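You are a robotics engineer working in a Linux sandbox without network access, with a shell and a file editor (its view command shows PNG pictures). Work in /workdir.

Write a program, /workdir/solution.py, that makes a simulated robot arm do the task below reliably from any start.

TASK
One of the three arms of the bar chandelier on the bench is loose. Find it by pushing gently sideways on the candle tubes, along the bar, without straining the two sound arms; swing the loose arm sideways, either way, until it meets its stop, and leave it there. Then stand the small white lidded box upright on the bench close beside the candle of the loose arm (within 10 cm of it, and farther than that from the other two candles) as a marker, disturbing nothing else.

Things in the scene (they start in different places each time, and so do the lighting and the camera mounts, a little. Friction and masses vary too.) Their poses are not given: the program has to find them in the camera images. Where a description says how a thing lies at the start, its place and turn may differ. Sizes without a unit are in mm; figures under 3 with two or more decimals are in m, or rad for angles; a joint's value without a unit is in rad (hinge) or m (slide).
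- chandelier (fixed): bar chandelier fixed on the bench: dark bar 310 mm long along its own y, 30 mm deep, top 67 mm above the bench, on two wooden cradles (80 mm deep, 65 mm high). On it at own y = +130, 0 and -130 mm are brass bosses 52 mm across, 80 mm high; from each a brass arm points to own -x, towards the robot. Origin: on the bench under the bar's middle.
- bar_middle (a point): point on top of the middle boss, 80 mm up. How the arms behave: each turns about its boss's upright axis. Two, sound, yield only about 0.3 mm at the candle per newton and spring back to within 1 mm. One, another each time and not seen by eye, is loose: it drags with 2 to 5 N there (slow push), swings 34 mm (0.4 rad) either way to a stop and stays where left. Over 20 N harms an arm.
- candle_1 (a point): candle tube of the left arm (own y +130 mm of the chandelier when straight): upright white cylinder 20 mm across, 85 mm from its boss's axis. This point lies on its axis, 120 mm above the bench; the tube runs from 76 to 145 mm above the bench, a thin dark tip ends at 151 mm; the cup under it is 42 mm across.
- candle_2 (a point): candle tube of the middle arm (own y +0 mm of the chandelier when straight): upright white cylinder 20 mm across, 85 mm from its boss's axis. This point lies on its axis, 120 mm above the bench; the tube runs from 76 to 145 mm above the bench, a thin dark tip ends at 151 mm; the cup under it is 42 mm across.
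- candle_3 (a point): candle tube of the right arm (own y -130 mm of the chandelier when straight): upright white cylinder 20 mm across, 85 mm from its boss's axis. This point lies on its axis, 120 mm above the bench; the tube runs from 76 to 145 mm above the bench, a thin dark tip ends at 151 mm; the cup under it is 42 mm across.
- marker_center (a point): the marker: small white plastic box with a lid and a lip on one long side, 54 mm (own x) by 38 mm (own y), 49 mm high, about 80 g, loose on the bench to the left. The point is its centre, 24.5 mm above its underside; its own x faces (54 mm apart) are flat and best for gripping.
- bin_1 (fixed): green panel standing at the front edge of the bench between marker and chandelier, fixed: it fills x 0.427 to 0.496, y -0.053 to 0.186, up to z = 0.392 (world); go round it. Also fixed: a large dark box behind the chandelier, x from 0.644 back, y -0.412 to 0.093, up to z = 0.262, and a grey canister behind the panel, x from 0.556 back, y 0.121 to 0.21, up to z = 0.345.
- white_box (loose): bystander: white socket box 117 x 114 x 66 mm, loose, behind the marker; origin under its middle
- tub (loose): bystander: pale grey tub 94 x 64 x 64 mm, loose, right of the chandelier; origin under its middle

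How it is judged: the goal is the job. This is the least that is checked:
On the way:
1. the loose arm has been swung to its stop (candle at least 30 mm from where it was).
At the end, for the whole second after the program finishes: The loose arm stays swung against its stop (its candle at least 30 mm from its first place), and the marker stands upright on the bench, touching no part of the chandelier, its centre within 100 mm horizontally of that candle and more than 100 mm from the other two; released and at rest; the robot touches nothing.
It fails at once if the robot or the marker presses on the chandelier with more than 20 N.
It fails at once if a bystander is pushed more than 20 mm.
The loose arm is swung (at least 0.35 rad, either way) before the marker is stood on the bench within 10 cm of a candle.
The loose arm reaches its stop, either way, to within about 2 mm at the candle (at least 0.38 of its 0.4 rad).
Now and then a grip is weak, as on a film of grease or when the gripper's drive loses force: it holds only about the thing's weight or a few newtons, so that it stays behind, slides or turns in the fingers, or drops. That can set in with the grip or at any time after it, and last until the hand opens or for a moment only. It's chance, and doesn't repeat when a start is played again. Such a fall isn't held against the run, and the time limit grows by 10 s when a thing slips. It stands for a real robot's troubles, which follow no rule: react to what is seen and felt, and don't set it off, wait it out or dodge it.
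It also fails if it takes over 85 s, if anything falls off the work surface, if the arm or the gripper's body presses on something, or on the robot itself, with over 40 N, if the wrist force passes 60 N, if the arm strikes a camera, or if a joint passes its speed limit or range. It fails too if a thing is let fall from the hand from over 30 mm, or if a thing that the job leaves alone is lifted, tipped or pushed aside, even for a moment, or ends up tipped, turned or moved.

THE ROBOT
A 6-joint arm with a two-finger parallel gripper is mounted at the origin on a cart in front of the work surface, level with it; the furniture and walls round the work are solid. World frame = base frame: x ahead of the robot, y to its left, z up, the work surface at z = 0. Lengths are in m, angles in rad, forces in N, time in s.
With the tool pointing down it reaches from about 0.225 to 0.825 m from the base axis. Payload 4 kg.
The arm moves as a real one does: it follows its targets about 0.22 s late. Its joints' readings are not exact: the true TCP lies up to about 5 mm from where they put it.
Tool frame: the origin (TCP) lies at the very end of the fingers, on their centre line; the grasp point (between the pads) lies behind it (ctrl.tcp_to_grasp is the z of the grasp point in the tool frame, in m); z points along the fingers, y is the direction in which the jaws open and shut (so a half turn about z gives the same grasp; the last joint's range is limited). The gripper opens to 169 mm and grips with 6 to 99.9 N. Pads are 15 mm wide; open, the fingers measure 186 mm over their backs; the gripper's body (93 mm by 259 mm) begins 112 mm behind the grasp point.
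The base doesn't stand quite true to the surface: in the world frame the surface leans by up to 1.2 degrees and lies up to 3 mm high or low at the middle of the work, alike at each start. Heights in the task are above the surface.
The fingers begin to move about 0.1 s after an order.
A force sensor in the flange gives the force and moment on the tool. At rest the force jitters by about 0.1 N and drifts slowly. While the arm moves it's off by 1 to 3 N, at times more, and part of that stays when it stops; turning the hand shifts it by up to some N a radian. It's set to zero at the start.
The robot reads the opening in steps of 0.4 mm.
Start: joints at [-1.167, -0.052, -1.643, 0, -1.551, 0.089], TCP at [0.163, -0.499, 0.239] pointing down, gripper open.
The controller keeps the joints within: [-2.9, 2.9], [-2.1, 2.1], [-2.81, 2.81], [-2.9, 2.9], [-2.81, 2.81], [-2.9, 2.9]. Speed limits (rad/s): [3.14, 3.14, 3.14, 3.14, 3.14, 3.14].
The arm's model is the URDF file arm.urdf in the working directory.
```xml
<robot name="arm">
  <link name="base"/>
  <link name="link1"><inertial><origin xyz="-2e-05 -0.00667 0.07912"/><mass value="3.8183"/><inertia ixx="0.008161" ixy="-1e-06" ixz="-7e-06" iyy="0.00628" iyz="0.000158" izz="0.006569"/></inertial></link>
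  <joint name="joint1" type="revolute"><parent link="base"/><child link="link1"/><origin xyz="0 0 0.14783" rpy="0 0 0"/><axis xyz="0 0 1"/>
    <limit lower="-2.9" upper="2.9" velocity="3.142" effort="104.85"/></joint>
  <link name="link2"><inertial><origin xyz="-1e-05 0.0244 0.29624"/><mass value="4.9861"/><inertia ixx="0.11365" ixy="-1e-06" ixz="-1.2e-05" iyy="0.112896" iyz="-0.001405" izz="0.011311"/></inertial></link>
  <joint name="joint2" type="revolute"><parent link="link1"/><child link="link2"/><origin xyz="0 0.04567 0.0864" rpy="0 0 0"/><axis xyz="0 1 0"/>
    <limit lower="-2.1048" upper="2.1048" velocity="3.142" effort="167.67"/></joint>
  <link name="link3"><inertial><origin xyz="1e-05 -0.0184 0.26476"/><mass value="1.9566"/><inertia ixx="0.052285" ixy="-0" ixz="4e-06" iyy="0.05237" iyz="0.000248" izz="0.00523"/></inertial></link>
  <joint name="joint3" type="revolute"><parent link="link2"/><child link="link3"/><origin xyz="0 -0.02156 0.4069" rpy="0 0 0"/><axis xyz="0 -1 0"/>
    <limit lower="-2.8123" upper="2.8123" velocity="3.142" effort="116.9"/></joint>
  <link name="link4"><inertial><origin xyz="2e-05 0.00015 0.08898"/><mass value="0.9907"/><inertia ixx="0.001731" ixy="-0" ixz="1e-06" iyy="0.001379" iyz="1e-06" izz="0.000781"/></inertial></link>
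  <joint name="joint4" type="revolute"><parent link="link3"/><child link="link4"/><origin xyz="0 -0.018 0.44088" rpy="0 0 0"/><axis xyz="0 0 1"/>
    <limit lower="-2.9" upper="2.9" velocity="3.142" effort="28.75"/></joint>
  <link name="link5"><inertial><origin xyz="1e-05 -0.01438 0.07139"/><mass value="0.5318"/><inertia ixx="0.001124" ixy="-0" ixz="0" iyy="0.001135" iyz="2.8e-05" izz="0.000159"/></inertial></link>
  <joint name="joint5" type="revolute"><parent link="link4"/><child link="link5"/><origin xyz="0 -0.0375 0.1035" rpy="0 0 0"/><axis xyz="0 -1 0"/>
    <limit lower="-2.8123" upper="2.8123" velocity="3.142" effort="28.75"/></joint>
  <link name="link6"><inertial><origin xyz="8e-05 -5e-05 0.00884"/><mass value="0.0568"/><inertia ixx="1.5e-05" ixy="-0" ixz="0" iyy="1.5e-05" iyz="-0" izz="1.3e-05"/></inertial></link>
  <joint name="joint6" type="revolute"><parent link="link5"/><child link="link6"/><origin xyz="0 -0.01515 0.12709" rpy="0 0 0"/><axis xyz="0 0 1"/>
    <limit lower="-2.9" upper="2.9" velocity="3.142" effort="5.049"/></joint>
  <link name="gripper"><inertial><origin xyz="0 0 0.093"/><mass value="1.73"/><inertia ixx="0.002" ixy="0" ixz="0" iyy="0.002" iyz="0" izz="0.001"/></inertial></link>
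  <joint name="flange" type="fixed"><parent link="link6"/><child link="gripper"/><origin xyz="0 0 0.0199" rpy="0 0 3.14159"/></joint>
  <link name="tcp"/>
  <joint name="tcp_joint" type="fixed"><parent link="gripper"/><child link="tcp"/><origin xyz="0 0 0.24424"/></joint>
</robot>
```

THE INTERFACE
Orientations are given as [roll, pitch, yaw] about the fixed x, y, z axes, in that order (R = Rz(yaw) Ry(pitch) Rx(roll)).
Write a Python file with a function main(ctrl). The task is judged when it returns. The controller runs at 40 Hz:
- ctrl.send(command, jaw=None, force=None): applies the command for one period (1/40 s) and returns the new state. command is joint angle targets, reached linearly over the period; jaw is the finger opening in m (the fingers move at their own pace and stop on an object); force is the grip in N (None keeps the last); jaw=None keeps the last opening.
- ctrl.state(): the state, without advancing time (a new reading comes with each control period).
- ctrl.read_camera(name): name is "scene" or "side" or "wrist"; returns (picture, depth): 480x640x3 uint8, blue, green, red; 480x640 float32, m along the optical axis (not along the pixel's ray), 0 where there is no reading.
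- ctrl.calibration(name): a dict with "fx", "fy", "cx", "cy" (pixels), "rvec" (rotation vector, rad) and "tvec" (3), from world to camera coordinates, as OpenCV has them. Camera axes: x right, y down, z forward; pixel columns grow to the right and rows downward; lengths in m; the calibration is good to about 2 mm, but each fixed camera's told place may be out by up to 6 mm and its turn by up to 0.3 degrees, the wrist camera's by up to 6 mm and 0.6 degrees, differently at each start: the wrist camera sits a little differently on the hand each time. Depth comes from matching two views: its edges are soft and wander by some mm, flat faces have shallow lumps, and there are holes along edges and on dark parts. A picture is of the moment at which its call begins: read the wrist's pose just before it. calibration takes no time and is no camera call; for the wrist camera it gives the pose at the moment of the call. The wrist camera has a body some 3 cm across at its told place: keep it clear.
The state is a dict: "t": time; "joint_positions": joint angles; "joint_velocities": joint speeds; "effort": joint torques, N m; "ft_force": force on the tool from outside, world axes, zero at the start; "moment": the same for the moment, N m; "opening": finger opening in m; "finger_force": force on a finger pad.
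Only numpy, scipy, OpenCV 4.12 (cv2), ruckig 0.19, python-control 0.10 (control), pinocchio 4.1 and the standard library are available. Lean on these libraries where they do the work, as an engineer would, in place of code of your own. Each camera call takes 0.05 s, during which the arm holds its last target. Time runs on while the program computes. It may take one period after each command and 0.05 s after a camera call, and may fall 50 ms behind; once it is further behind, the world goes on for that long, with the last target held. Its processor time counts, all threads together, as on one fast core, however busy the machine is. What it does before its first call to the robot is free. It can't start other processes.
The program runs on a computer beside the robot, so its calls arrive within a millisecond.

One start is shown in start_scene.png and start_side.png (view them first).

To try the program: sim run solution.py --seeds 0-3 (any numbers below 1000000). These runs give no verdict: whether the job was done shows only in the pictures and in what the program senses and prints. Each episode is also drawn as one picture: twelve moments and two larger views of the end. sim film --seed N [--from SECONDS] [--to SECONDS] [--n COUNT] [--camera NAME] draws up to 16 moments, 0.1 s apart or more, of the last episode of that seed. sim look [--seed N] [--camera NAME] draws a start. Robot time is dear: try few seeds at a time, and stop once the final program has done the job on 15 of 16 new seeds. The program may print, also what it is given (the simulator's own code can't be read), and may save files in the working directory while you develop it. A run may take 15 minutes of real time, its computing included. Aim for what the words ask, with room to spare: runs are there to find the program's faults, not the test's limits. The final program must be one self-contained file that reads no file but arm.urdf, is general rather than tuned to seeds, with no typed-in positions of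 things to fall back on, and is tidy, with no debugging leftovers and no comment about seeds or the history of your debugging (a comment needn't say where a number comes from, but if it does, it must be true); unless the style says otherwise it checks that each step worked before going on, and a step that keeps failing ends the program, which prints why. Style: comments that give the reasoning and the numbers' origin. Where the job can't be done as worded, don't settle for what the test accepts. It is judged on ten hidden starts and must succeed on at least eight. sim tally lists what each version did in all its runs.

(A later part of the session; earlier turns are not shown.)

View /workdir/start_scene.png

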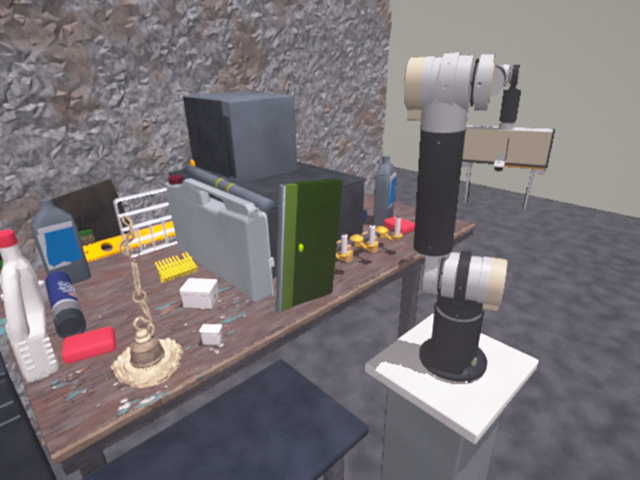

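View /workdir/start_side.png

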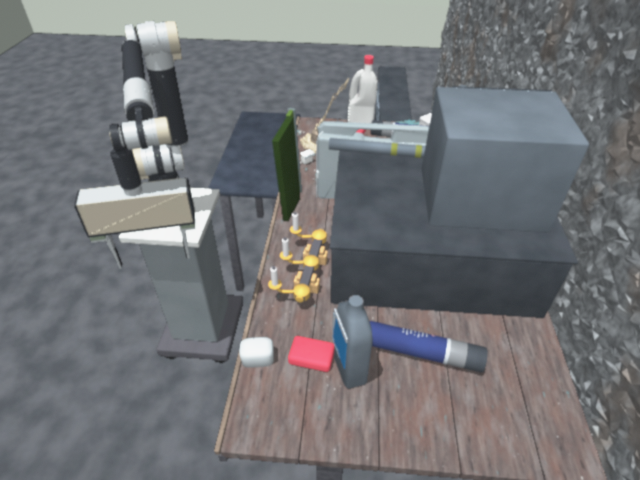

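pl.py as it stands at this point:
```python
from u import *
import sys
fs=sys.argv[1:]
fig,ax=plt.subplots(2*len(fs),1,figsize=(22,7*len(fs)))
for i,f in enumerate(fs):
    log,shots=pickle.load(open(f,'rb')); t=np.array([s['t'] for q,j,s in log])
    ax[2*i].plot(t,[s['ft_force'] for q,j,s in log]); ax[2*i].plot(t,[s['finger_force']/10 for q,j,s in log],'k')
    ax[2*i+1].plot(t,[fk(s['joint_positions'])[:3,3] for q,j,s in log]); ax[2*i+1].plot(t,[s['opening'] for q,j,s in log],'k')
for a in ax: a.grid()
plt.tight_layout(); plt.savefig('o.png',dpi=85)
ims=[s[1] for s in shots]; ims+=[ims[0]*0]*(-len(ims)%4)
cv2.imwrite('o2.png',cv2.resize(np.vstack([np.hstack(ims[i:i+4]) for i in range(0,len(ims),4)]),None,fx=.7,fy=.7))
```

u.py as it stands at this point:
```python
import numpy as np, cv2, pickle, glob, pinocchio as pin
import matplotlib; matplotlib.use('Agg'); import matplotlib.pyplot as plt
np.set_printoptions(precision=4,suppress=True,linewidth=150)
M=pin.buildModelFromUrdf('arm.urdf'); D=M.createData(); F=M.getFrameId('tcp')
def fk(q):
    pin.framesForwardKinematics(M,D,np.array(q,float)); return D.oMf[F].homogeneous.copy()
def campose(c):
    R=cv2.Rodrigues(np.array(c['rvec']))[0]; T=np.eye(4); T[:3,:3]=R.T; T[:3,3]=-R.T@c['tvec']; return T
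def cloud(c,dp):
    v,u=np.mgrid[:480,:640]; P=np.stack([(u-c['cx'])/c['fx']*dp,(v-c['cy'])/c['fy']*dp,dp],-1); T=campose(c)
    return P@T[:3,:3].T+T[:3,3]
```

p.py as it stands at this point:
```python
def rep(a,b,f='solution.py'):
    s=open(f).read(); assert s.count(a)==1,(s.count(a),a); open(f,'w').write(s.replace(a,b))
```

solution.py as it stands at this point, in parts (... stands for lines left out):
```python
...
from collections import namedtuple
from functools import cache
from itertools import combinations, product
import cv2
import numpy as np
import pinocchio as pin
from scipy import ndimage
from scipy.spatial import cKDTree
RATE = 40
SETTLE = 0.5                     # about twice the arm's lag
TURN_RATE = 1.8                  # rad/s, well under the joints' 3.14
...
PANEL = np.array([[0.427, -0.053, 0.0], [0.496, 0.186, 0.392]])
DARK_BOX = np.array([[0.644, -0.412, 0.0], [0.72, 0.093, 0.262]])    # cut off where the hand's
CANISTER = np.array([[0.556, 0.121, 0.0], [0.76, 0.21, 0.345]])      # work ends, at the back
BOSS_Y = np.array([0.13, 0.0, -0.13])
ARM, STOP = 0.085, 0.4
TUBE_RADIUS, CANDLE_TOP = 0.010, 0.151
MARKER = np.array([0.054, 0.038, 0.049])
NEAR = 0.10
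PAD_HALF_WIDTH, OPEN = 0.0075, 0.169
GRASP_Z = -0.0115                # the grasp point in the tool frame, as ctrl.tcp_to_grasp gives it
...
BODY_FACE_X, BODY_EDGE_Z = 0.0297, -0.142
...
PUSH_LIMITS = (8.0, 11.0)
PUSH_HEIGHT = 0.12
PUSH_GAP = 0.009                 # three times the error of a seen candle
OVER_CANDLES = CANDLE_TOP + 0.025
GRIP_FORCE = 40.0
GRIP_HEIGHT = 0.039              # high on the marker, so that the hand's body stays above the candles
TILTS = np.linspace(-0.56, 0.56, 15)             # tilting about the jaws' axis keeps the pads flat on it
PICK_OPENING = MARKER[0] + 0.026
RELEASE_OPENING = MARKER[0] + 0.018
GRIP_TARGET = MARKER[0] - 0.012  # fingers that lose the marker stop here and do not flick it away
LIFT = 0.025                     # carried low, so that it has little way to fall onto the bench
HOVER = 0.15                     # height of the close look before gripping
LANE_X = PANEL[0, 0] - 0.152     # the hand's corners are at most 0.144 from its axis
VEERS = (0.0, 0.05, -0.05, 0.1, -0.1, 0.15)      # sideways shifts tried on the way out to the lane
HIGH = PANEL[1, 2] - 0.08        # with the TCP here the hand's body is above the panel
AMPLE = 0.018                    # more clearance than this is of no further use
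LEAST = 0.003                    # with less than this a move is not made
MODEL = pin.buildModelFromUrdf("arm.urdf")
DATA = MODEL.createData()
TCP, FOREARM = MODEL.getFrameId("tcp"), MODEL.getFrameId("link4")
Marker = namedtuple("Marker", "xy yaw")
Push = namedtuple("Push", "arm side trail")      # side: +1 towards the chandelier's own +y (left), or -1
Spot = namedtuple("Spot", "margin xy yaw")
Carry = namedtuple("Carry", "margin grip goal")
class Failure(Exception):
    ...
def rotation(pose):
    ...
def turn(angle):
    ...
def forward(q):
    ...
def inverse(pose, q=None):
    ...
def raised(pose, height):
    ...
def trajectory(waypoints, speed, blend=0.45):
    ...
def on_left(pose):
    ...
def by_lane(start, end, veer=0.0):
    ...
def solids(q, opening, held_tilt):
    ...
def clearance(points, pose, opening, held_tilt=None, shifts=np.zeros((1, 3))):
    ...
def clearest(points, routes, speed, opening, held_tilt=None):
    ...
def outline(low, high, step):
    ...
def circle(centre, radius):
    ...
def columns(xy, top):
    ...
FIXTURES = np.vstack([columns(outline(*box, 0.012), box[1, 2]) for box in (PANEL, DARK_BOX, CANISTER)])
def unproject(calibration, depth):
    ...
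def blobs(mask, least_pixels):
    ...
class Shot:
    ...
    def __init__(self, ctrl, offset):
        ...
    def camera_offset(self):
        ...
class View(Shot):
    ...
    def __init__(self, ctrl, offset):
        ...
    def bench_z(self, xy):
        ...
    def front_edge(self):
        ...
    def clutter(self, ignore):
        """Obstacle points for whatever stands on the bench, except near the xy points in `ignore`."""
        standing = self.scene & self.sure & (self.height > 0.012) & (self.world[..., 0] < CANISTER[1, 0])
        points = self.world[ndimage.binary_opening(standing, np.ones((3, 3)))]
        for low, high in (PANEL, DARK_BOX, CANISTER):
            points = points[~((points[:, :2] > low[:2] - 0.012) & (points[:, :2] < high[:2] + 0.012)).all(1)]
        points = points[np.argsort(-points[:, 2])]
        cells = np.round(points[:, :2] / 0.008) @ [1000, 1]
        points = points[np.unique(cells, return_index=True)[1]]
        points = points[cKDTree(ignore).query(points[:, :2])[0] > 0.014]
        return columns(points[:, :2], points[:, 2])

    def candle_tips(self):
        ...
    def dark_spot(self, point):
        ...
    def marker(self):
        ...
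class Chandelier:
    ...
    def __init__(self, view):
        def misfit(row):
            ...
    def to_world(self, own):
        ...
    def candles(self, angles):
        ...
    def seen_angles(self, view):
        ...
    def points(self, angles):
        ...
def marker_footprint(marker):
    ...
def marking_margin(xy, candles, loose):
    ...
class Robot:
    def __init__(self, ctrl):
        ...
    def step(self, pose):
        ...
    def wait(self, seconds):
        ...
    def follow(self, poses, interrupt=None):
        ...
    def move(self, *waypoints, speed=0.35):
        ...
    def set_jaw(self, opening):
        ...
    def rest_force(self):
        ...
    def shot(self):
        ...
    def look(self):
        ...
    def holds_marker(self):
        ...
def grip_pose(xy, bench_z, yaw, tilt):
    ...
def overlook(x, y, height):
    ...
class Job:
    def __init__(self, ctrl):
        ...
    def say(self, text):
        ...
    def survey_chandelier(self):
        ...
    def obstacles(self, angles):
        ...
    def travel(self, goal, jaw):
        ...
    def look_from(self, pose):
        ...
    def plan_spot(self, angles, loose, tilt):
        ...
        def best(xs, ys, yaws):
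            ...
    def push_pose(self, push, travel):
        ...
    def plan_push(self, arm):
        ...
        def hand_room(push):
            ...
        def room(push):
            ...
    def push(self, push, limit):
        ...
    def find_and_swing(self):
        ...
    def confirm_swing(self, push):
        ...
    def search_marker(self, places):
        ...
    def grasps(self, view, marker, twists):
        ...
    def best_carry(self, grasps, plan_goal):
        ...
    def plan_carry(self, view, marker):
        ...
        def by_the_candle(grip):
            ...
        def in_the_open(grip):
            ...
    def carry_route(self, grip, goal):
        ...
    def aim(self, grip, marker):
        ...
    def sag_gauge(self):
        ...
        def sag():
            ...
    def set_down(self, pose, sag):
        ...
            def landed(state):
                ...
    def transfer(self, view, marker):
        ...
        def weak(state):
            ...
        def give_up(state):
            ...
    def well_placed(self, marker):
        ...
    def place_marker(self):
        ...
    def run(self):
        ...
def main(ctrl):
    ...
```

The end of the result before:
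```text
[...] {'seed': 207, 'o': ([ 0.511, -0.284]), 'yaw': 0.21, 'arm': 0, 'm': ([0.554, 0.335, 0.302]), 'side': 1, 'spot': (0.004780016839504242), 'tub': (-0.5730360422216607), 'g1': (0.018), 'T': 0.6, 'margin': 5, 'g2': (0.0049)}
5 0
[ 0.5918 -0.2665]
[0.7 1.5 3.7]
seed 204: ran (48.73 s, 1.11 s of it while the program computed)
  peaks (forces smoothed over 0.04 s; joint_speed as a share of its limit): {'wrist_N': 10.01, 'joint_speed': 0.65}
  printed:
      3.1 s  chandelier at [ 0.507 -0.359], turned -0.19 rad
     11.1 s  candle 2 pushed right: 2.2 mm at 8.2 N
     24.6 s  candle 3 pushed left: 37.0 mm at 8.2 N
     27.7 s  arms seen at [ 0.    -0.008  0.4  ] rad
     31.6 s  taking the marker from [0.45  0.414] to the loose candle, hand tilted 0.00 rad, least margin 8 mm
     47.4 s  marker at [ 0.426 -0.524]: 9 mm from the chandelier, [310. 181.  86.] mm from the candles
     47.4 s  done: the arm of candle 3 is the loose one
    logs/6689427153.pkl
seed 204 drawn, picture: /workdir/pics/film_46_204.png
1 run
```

```bash
cd /workdir; python3 pl.py logs/6689427153.pkl
```

View /workdir/o2.png

View /workdir/o.png

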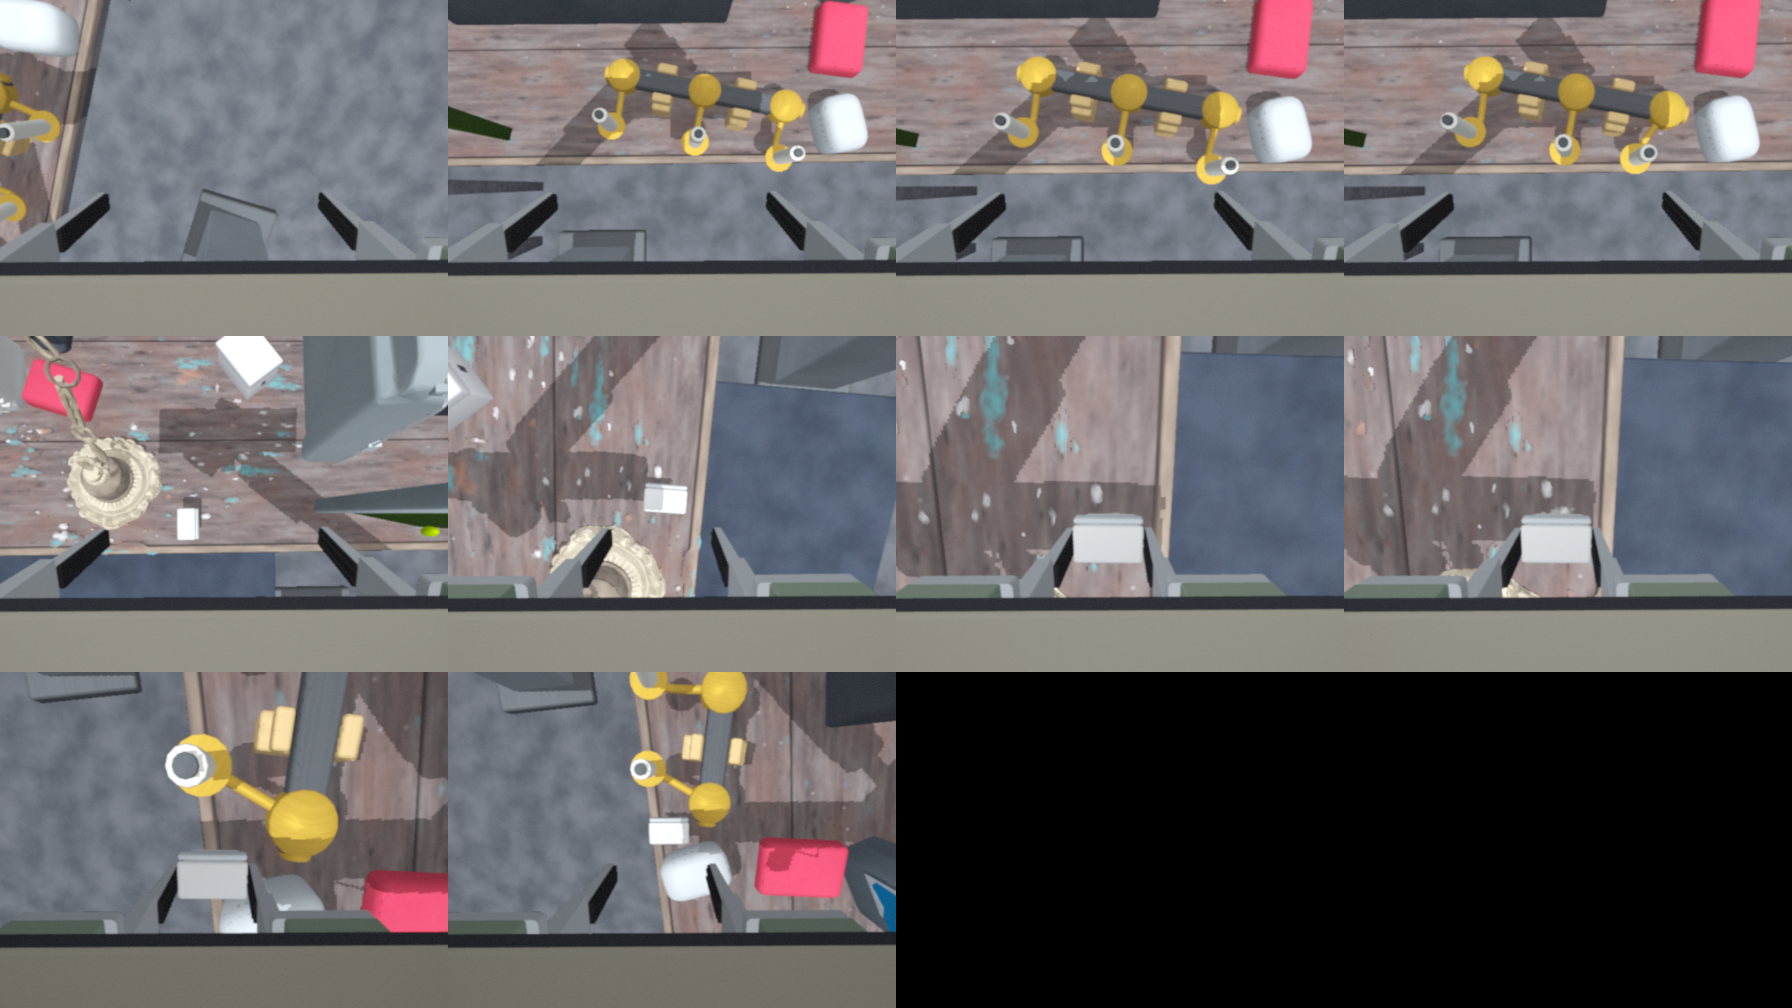

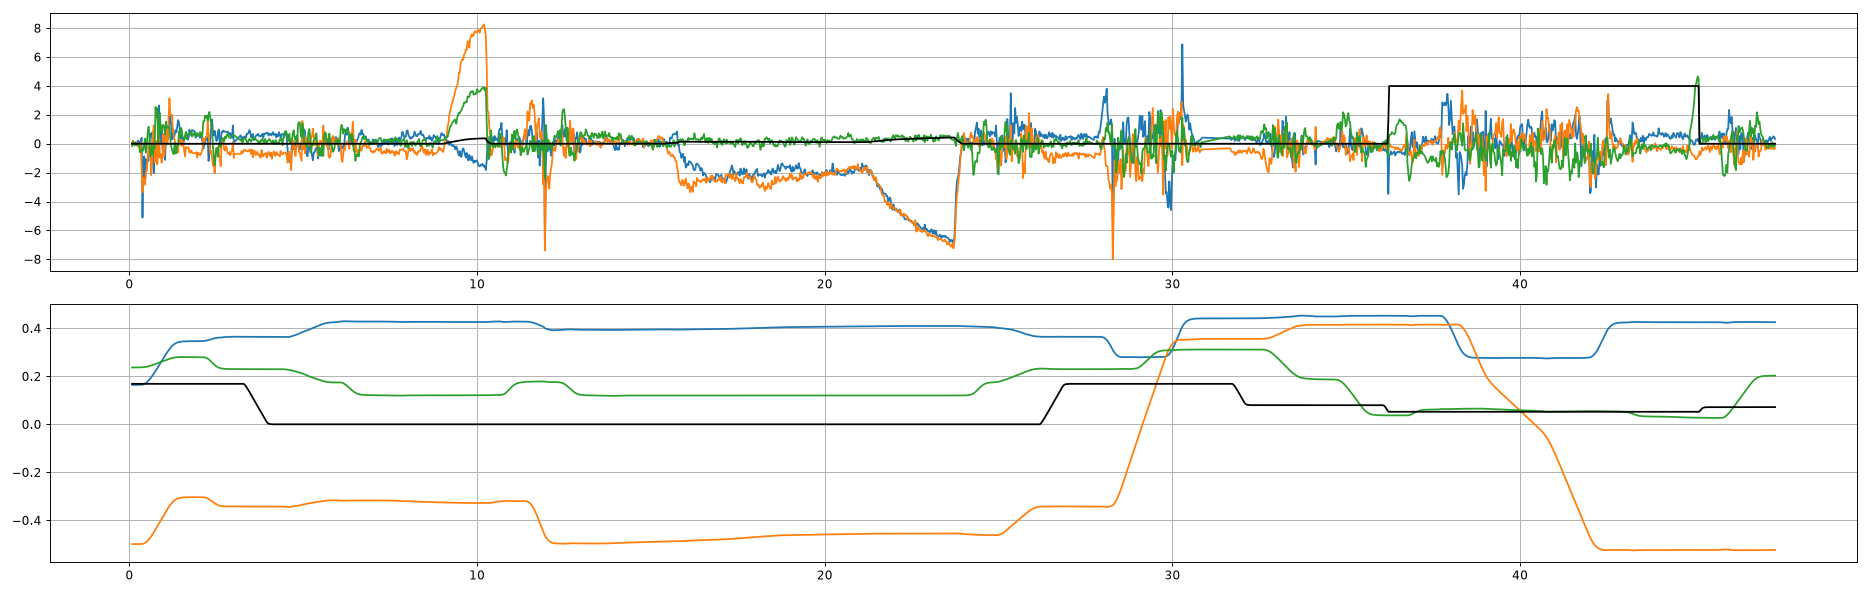

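```bash
cd /workdir; cat > a.py <<'E'
from u import *
import solution as S
class K:
    def __init__(s,e): s.e=e
    def state(s): return s.e[3]
    def calibration(s,n): return s.e[0]
    def read_camera(s,n): return s.e[1],s.e[2]
log,shots=pickle.load(open('logs/6689427153.pkl','rb')); off=S.Shot(K(shots[0]),np.zeros(3)).camera_offset()
v=S.View(K(shots[2]),off); ch=S.Chandelier(v); cl=v.clutter(ch.points(np.zeros(3))[:,:2]); cp=ch.points(np.array([0,0,.4]))
fig,ax=plt.subplots(1,2,figsize=(20,10))
for a,k in zip(ax,(3,-1)):
    w=S.View(K(shots[k]),off); m=w.scene&(w.height>.008)&(w.height<.09); p=w.world[m]; o=np.argsort(p[:,2])
    a.scatter(-p[o,1],p[o,0],c=w.height[m][o],s=14,cmap='turbo'); a.plot(-cl[:,1],cl[:,0],'k.',ms=4); a.plot(-cp[:,1],cp[:,0],'m.',ms=4); a.set_xlim(.42,.66); a.set_ylim(.37,.6); a.set_aspect('equal'); a.grid()
plt.tight_layout(); plt.savefig('o.png',dpi=80)
E
python3 a.py
```

View /workdir/o.png

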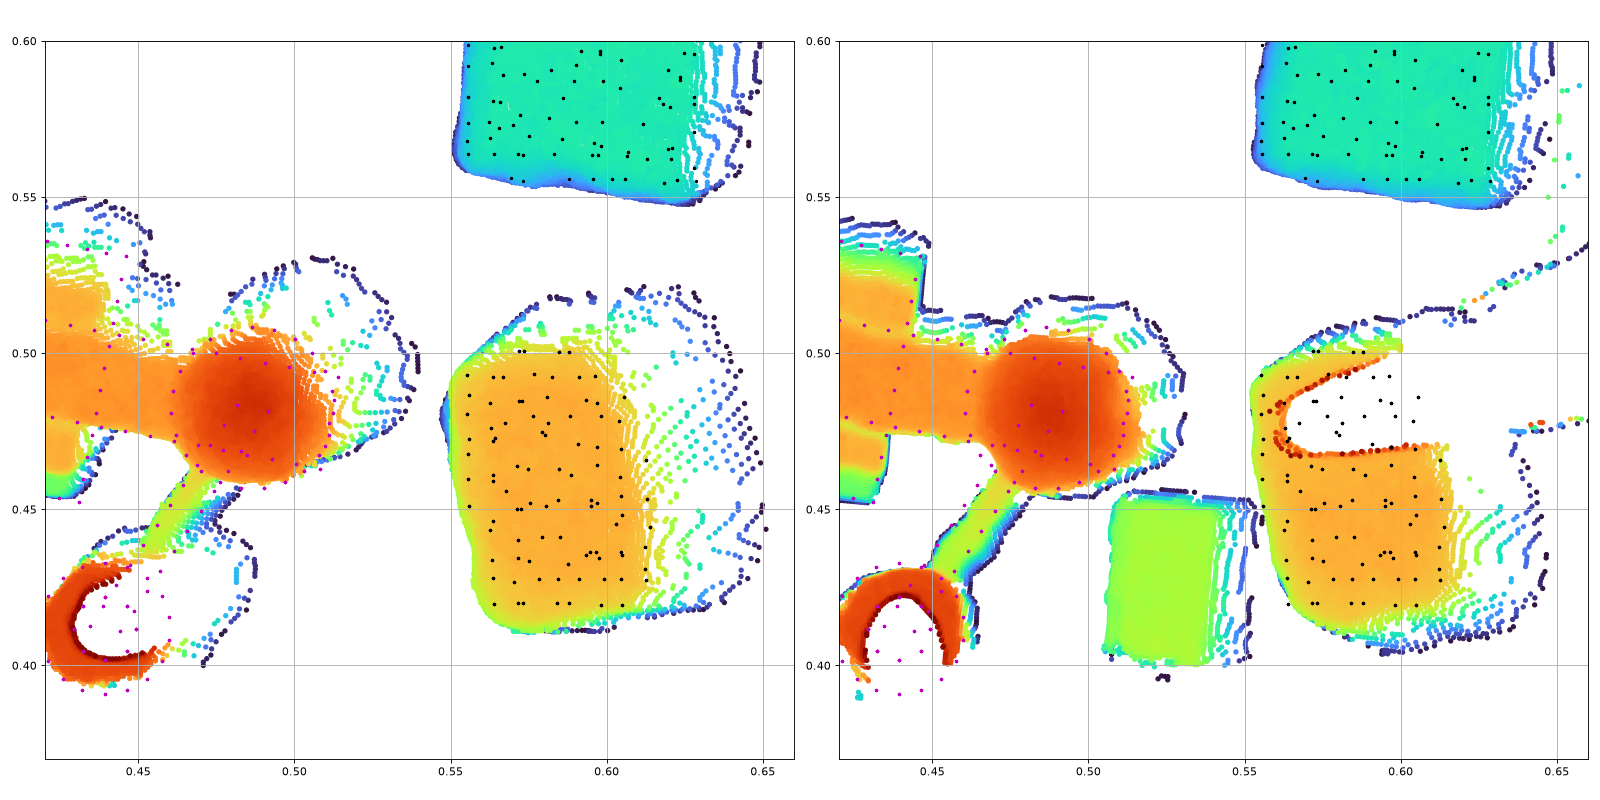

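```bash
cd /workdir; python3 - <<'E'
from p import rep
rep('''        points = points[np.argsort(-points[:, 2])]
        cells = np.round(points[:, :2] / 0.008) @ [1000, 1]
        points = points[np.unique(cells, return_index=True)[1]]
''','''        # One point for each 5 mm cell: at the cell's centre, as high as the highest point in it.
        points = points[np.argsort(-points[:, 2])]
        cells = np.round(points[:, :2] / 0.005)
        points = np.c_[cells * 0.005, points[:, 2]][np.unique(cells @ [1000, 1], return_index=True)[1]]
''')
E
sim run solution.py --seeds 300-307 | grep -v drawn
```

```text
seed 300: ran (40.42 s, 0.32 s of it while the program computed)
  peaks (forces smoothed over 0.04 s; joint_speed as a share of its limit): {'wrist_N': 9.09, 'joint_speed': 0.66}
  printed:
      3.2 s  chandelier at [ 0.566 -0.376], turned -0.27 rad
     18.8 s  candle 2 pushed left: 39.1 mm at 8.2 N
     21.9 s  arms seen at [ 0.004  0.402 -0.   ] rad
     25.3 s  taking the marker from [0.468 0.425] to the loose candle, hand tilted 0.00 rad, least margin 18 mm
     39.1 s  marker at [ 0.44  -0.325]: 20 mm from the chandelier, [125.  59. 154.] mm from the candles
     39.1 s  done: the arm of candle 2 is the loose one
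seed 301: ran (62.14 s, 0.77 s of it while the program computed)
  peaks (forces smoothed over 0.04 s; joint_speed as a share of its limit): {'wrist_N': 8.93, 'joint_speed': 0.67}
  printed:
      3.1 s  chandelier at [ 0.578 -0.283], turned -0.02 rad
     11.4 s  candle 2 pushed left: 2.3 mm at 8.1 N
     18.1 s  candle 3 pushed left: 2.5 mm at 8.3 N
     31.6 s  candle 1 pushed left: 37.2 mm at 8.1 N
     34.8 s  arms seen at [0.406 0.006 0.003] rad
     38.1 s  taking the marker from [0.548 0.377] to the loose candle, hand tilted 0.08 rad, least margin 18 mm
     43.3 s  the grip is weak or the marker has slid: putting it back
     47.4 s  marker at [0.552 0.374]: 448 mm from the chandelier, [495. 658. 788.] mm from the candles
     47.6 s  taking the marker from [0.552 0.374] to the loose candle, hand tilted 0.08 rad, least margin 18 mm
     60.8 s  marker at [ 0.45  -0.171]: 21 mm from the chandelier, [ 74. 119. 245.] mm from the candles
     60.8 s  done: the arm of candle 1 is the loose one
seed 302: ran (54.49 s, 0.82 s of it while the program computed)
  peaks (forces smoothed over 0.04 s; joint_speed as a share of its limit): {'wrist_N': 9.89, 'joint_speed': 0.67}
  printed:
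      3.2 s  chandelier at [ 0.595 -0.271], turned -0.04 rad
     11.6 s  candle 2 pushed left: 3.8 mm at 8.2 N
     18.6 s  candle 3 pushed left: 3.7 mm at 8.1 N
     32.5 s  candle 1 pushed left: 39.3 mm at 8.2 N
     35.6 s  arms seen at [0.404 0.008 0.01 ] rad
     39.1 s  taking the marker from [0.563 0.382] to the loose candle, hand tilted 0.08 rad, least margin 18 mm
     53.2 s  marker at [ 0.465 -0.159]: 26 mm from the chandelier, [ 79. 118. 242.] mm from the candles
     53.2 s  done: the arm of candle 1 is the loose one
seed 303: ran (38.78 s, 0.25 s of it while the program computed)
  peaks (forces smoothed over 0.04 s; joint_speed as a share of its limit): {'wrist_N': 9.36, 'joint_speed': 0.66}
  printed:
      3.2 s  chandelier at [ 0.592 -0.225], turned 0.12 rad
     17.1 s  candle 2 pushed right: 36.1 mm at 8.2 N
     20.0 s  arms seen at [-0.    -0.405  0.002] rad
     23.1 s  taking the marker from [0.496 0.344] to the loose candle, hand tilted 0.00 rad, least margin 18 mm
     37.5 s  marker at [ 0.458 -0.263]: 20 mm from the chandelier, [160.  60. 120.] mm from the candles
     37.5 s  done: the arm of candle 2 is the loose one
seed 304: ran (47.57 s, 0.49 s of it while the program computed)
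  peaks (forces smoothed over 0.04 s; joint_speed as a share of its limit): {'wrist_N': 9.19, 'joint_speed': 0.63}
  printed:
      3.1 s  chandelier at [ 0.584 -0.289], turned -0.11 rad
     11.7 s  candle 2 pushed left: 4.0 mm at 8.3 N
     25.2 s  candle 3 pushed left: 38.0 mm at 8.2 N
     28.3 s  arms seen at [0.001 0.009 0.408] rad
     31.6 s  taking the marker from [0.453 0.428] to the loose candle, hand tilted 0.00 rad, least margin 18 mm
     46.3 s  marker at [ 0.451 -0.421]: 20 mm from the chandelier, [278. 150.  63.] mm from the candles
     46.3 s  done: the arm of candle 3 is the loose one
seed 305: ran (46.74 s, 0.44 s of it while the program computed)
  peaks (forces smoothed over 0.04 s; joint_speed as a share of its limit): {'wrist_N': 9.0, 'joint_speed': 0.64}
  printed:
      3.1 s  chandelier at [ 0.583 -0.297], turned 0.11 rad
     11.1 s  candle 2 pushed left: 2.2 mm at 8.4 N
     24.3 s  candle 3 pushed left: 36.8 mm at 8.3 N
     27.2 s  arms seen at [0.001 0.007 0.406] rad
     30.5 s  taking the marker from [0.523 0.384] to the loose candle, hand tilted 0.00 rad, least margin 18 mm
     45.4 s  marker at [ 0.458 -0.416]: 20 mm from the chandelier, [241. 118.  60.] mm from the candles
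     45.4 s  done: the arm of candle 3 is the loose one
seed 306: ran (40.18 s, 0.3 s of it while the program computed)
  peaks (forces smoothed over 0.04 s; joint_speed as a share of its limit): {'wrist_N': 9.18, 'joint_speed': 0.64}
  printed:
      3.1 s  chandelier at [ 0.569 -0.244], turned 0.22 rad
     18.4 s  candle 2 pushed left: 38.7 mm at 8.1 N
     21.2 s  arms seen at [-0.001  0.403 -0.001] rad
     24.4 s  taking the marker from [0.536 0.317] to the loose candle, hand tilted 0.00 rad, least margin 18 mm
     38.9 s  marker at [ 0.455 -0.285]: 19 mm from the chandelier, [150.  65. 119.] mm from the candles
     38.9 s  done: the arm of candle 2 is the loose one
seed 307: ran (54.07 s, 0.79 s of it while the program computed)
  peaks (forces smoothed over 0.04 s; joint_speed as a share of its limit): {'wrist_N': 10.09, 'joint_speed': 0.67}
  printed:
      3.2 s  chandelier at [ 0.578 -0.377], turned -0.21 rad
     11.7 s  candle 2 pushed left: 2.8 mm at 8.1 N
     18.4 s  candle 3 pushed right: 3.0 mm at 8.2 N
     32.2 s  candle 1 pushed left: 38.1 mm at 8.1 N
     35.5 s  arms seen at [ 0.398  0.007 -0.004] rad
     39.1 s  taking the marker from [0.505 0.267] to the loose candle, hand tilted 0.24 rad, least margin 18 mm
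     52.8 s  marker at [ 0.474 -0.202]: 20 mm from the chandelier, [ 60. 160. 286.] mm from the candles
     52.8 s  done: the arm of candle 1 is the loose one
8 run
```

```bash
cd /workdir; sim run solution.py --seeds 308-315 | grep -v drawn; python3 - <<'E'
import cv2,glob,numpy as np,os
ims=[cv2.putText(cv2.resize(cv2.imread(max(glob.glob('pics/film_*_%d.png'%s),key=os.path.getmtime))[675:,:600],(480,360)),str(s),(380,30),0,1,(0,255,255),2) for s in range(300,316)]
cv2.imwrite('o.png',np.vstack([np.hstack(ims[i:i+4]) for i in range(0,16,4)]))
E
```

View /workdir/o.png

```text
seed 308: ran (47.15 s, 0.57 s of it while the program computed)
  peaks (forces smoothed over 0.04 s; joint_speed as a share of its limit): {'wrist_N': 9.06, 'joint_speed': 0.67}
  printed:
      3.2 s  chandelier at [ 0.596 -0.313], turned -0.01 rad
     11.4 s  candle 2 pushed right: 2.9 mm at 8.1 N
     24.7 s  candle 3 pushed left: 36.3 mm at 8.3 N
     27.6 s  arms seen at [ 0.002 -0.007  0.4  ] rad
     30.9 s  taking the marker from [0.557 0.268] to the loose candle, hand tilted 0.32 rad, least margin 18 mm
     45.9 s  marker at [ 0.455 -0.417]: 21 mm from the chandelier, [242. 119.  62.] mm from the candles
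     45.9 s  done: the arm of candle 3 is the loose one
seed 309: ran (46.52 s, 0.39 s of it while the program computed)
  peaks (forces smoothed over 0.04 s; joint_speed as a share of its limit): {'wrist_N': 9.04, 'joint_speed': 0.59}
  printed:
      3.3 s  chandelier at [ 0.579 -0.215], turned 0.02 rad
     11.7 s  candle 2 pushed left: 3.0 mm at 8.2 N
     24.7 s  candle 3 pushed left: 36.4 mm at 8.0 N
     27.7 s  arms seen at [0.    0.008 0.401] rad
     30.7 s  taking the marker from [0.538 0.356] to the loose candle, hand tilted 0.00 rad, least margin 12 mm
     45.2 s  marker at [ 0.445 -0.338]: 22 mm from the chandelier, [256. 131.  63.] mm from the candles
     45.2 s  done: the arm of candle 3 is the loose one
seed 310: stopped at 36.32 s: the arm or the gripper's body pressed on something with over 40 N (arm wrist1 on chain_1_c7) (36.32 s, 0.67 s of it while the program computed)
  peaks (forces smoothed over 0.04 s; joint_speed as a share of its limit): {'wrist_N': 10.02, 'joint_speed': 0.62}
  printed:
      3.2 s  chandelier at [ 0.585 -0.278], turned -0.09 rad
     11.7 s  candle 2 pushed left: 3.3 mm at 8.1 N
     25.4 s  candle 3 pushed left: 37.4 mm at 8.3 N
     28.5 s  arms seen at [-0.003  0.008  0.405] rad
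     31.8 s  taking the marker from [0.545 0.284] to the loose candle, hand tilted -0.56 rad, least margin 14 mm
seed 311: ran (53.29 s, 1.72 s of it while the program computed)
  peaks (forces smoothed over 0.04 s; joint_speed as a share of its limit): {'wrist_N': 9.6, 'joint_speed': 0.65}
  printed:
      3.2 s  chandelier at [ 0.571 -0.255], turned 0.18 rad
     11.2 s  candle 2 pushed right: 3.5 mm at 8.2 N
     17.9 s  candle 3 pushed right: 4.1 mm at 8.2 N
     30.9 s  candle 1 pushed left: 36.5 mm at 8.3 N
     34.0 s  arms seen at [ 0.402 -0.007 -0.009] rad
     38.0 s  taking the marker from [0.527 0.346] to the loose candle, hand tilted -0.08 rad, least margin 15 mm
     52.0 s  marker at [ 0.449 -0.164]: 18 mm from the chandelier, [ 57. 113. 242.] mm from the candles
     52.0 s  done: the arm of candle 1 is the loose one
seed 312: ran (54.03 s, 0.55 s of it while the program computed)
  peaks (forces smoothed over 0.04 s; joint_speed as a share of its limit): {'wrist_N': 9.59, 'joint_speed': 0.67}
  printed:
      3.1 s  chandelier at [ 0.576 -0.284], turned 0.05 rad
     10.9 s  candle 2 pushed right: 2.0 mm at 8.3 N
     17.6 s  candle 3 pushed left: 2.9 mm at 8.5 N
     31.4 s  candle 1 pushed left: 38.4 mm at 8.0 N
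     34.5 s  arms seen at [ 0.408 -0.006  0.004] rad
     37.9 s  taking the marker from [0.544 0.34 ] to the loose candle, hand tilted 0.08 rad, least margin 17 mm
     52.7 s  marker at [ 0.445 -0.179]: 19 mm from the chandelier, [ 70. 118. 244.] mm from the candles
     52.7 s  done: the arm of candle 1 is the loose one
seed 313: ran (57.38 s, 1.31 s of it while the program computed)
  peaks (forces smoothed over 0.04 s; joint_speed as a share of its limit): {'wrist_N': 10.2, 'joint_speed': 0.68}
  printed:
      3.1 s  chandelier at [ 0.589 -0.241], turned 0.01 rad
     11.5 s  candle 2 pushed left: 2.5 mm at 8.2 N
     18.1 s  candle 3 pushed left: 2.0 mm at 8.4 N
     31.5 s  candle 1 pushed left: 37.7 mm at 8.2 N
     34.9 s  arms seen at [0.399 0.008 0.008] rad
     38.9 s  taking the marker from [0.507 0.307] to the loose candle, hand tilted -0.16 rad, least margin 18 mm
     53.1 s  marker at [ 0.46 -0.13]: 19 mm from the chandelier, [ 71. 120. 246.] mm from the candles
     56.1 s  arms seen at [0.394 0.008 0.009] rad
     56.1 s  done: the arm of candle 1 is the loose one
seed 314: ran (39.46 s, 0.46 s of it while the program computed)
  peaks (forces smoothed over 0.04 s; joint_speed as a share of its limit): {'wrist_N': 8.81, 'joint_speed': 0.67}
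  printed:
      3.2 s  chandelier at [ 0.606 -0.28 ], turned 0.01 rad
     17.7 s  candle 2 pushed right: 36.3 mm at 8.4 N
     20.7 s  arms seen at [ 0.005 -0.408 -0.002] rad
     24.0 s  taking the marker from [0.571 0.297] to the loose candle, hand tilted 0.24 rad, least margin 18 mm
     38.1 s  marker at [ 0.47  -0.304]: 19 mm from the chandelier, [161.  59. 119.] mm from the candles
     38.2 s  done: the arm of candle 2 is the loose one
seed 315: ran (47.17 s, 0.57 s of it while the program computed)
  peaks (forces smoothed over 0.04 s; joint_speed as a share of its limit): {'wrist_N': 9.34, 'joint_speed': 0.65}
  printed:
      3.2 s  chandelier at [ 0.586 -0.341], turned -0.09 rad
     11.6 s  candle 2 pushed left: 2.6 mm at 8.1 N
     25.0 s  candle 3 pushed left: 37.1 mm at 8.2 N
     28.0 s  arms seen at [0.003 0.005 0.399] rad
     31.4 s  taking the marker from [0.544 0.259] to the loose candle, hand tilted 0.40 rad, least margin 18 mm
     45.9 s  marker at [ 0.442 -0.451]: 20 mm from the chandelier, [257. 132.  61.] mm from the candles
     45.9 s  done: the arm of candle 3 is the loose one
8 run
```

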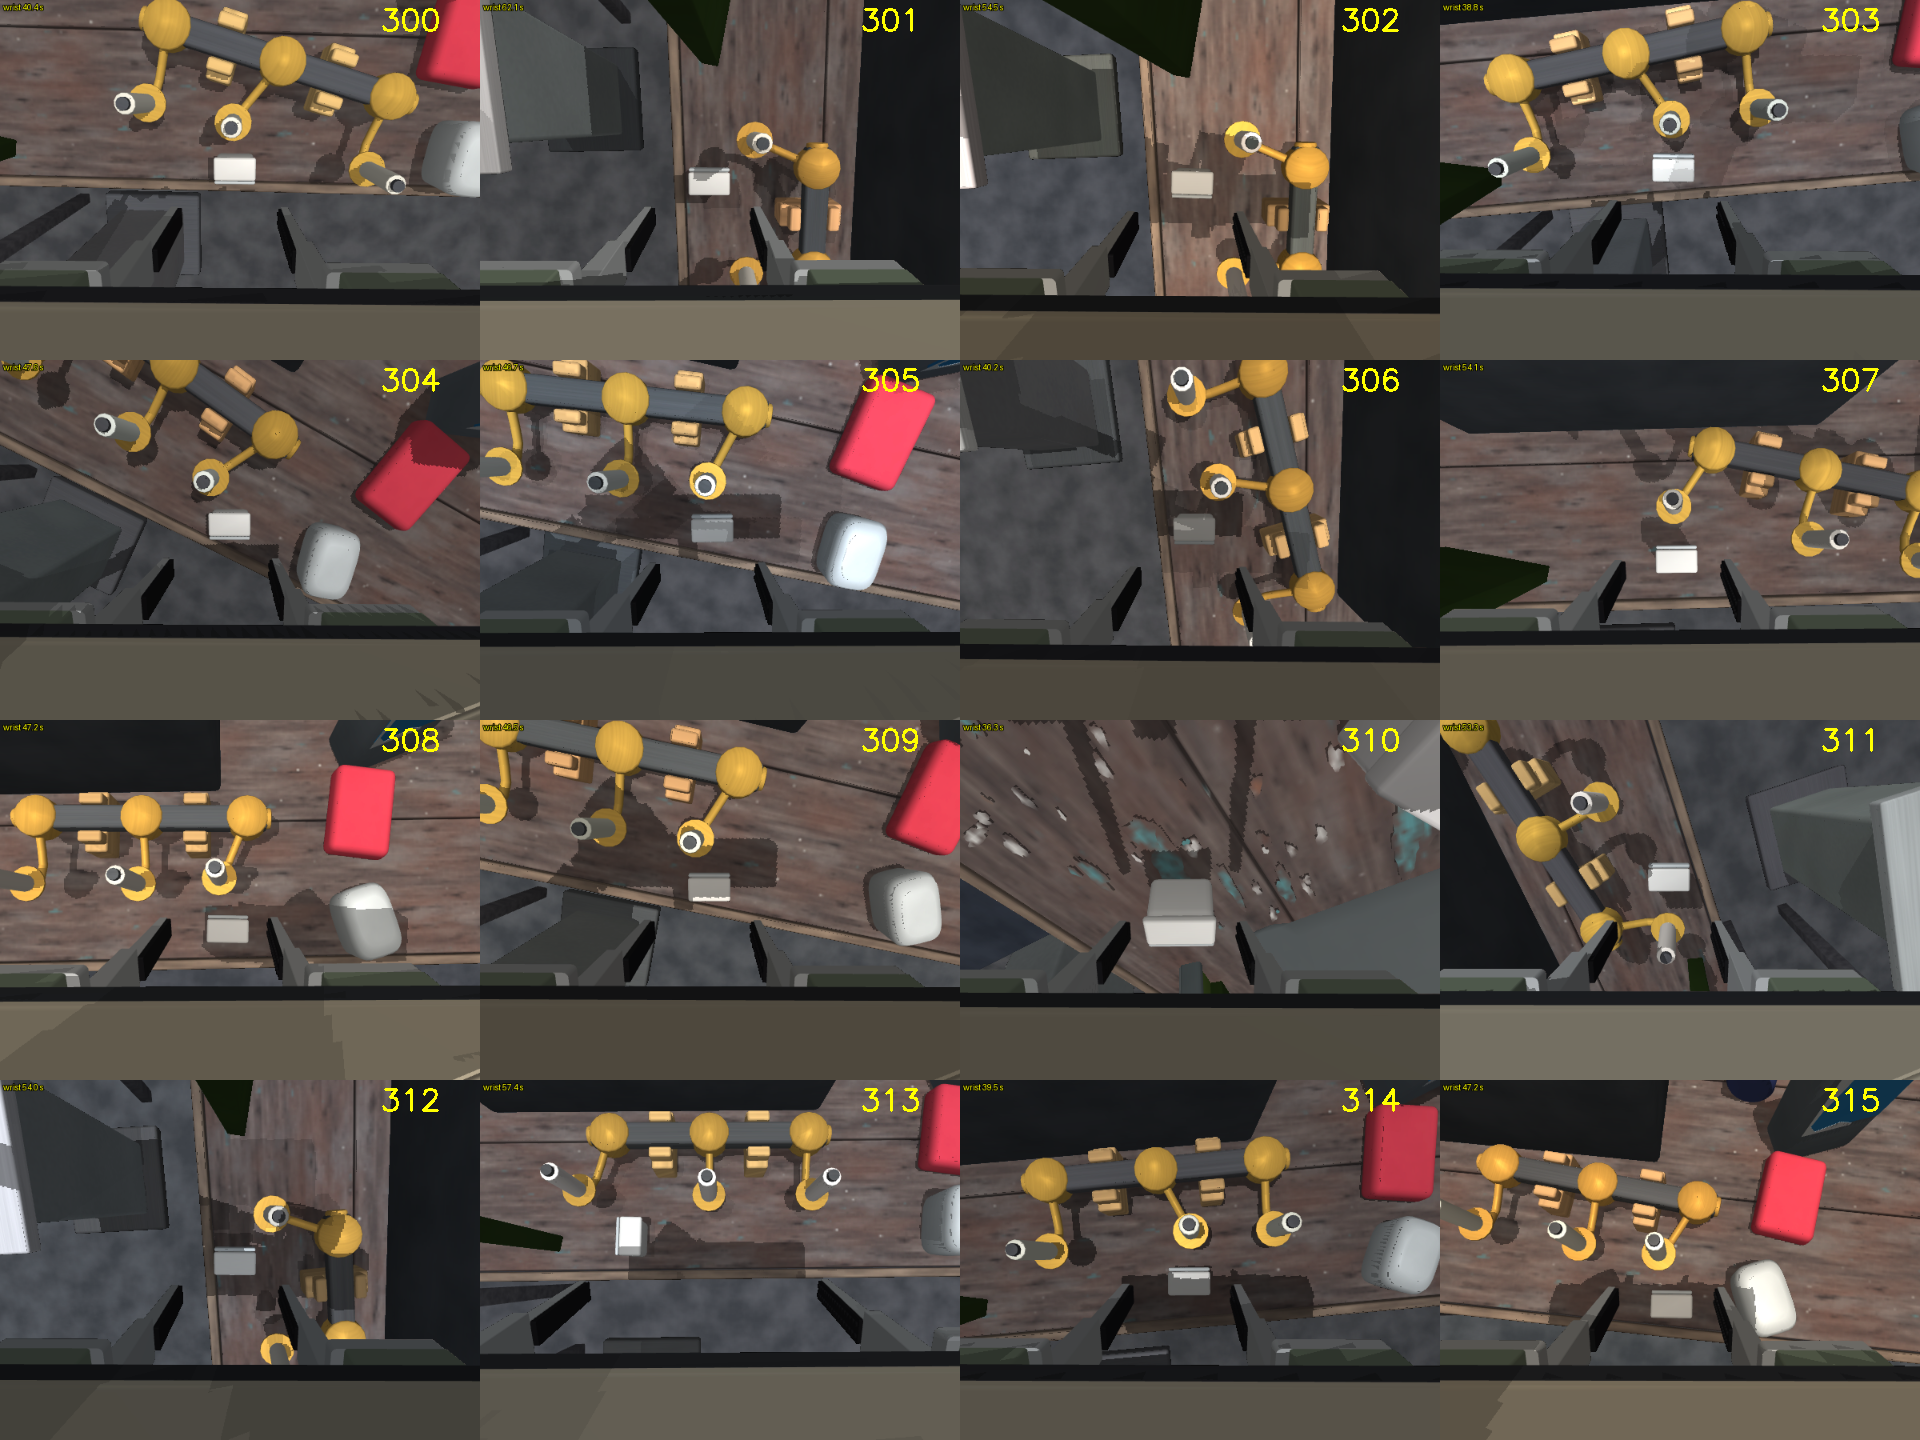

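```bash
cd /workdir; cat > a.py <<'E'
from u import *
import solution as S
class K:
    def __init__(s,e): s.e=e
    def state(s): return s.e[3]
    def calibration(s,n): return s.e[0]
    def read_camera(s,n): return s.e[1],s.e[2]
log,shots=pickle.load(open('logs/6689427153.pkl','rb')); off=S.Shot(K(shots[0]),np.zeros(3)).camera_offset()
v=S.View(K(shots[4]),off); cl=v.clutter(S.marker_footprint(v.marker()))
fig,ax=plt.subplots(1,3,figsize=(24,9))
def pl(p,c,s):
    p=p[(p[:,1]>.42)&(p[:,1]<.62)&(p[:,0]>.45)&(p[:,0]<.8)&(p[:,2]>.1)&(p[:,2]<.6)]
    ax[0].plot(p[:,0],p[:,2],'.',c=c,ms=s); ax[1].plot(p[:,1],p[:,2],'.',c=c,ms=s)
pl(v.world[v.scene],'c',2)
for f in glob.glob('d1_*.pkl'):
    d=pickle.load(open(f,'rb'))
    for n,c in(('scene','r'),('side','g')): pl(cloud(d[n][0],d[n][2])[d[n][2]>0],c,2)
pl(cl,'k',4)
# chain top by triangulation-free view
ax[2].imshow(shots[4][1][:260,:260,::-1])
for a in ax[:2]: a.set_aspect('equal'); a.grid()
plt.tight_layout(); plt.savefig('o.png',dpi=80)
E
python3 a.py; sim film --seed 310 --from 35.6 --to 36.3 --n 2 --camera scene
```

View /workdir/o.png

```text
picture: /workdir/pics/part_0_310.png
```

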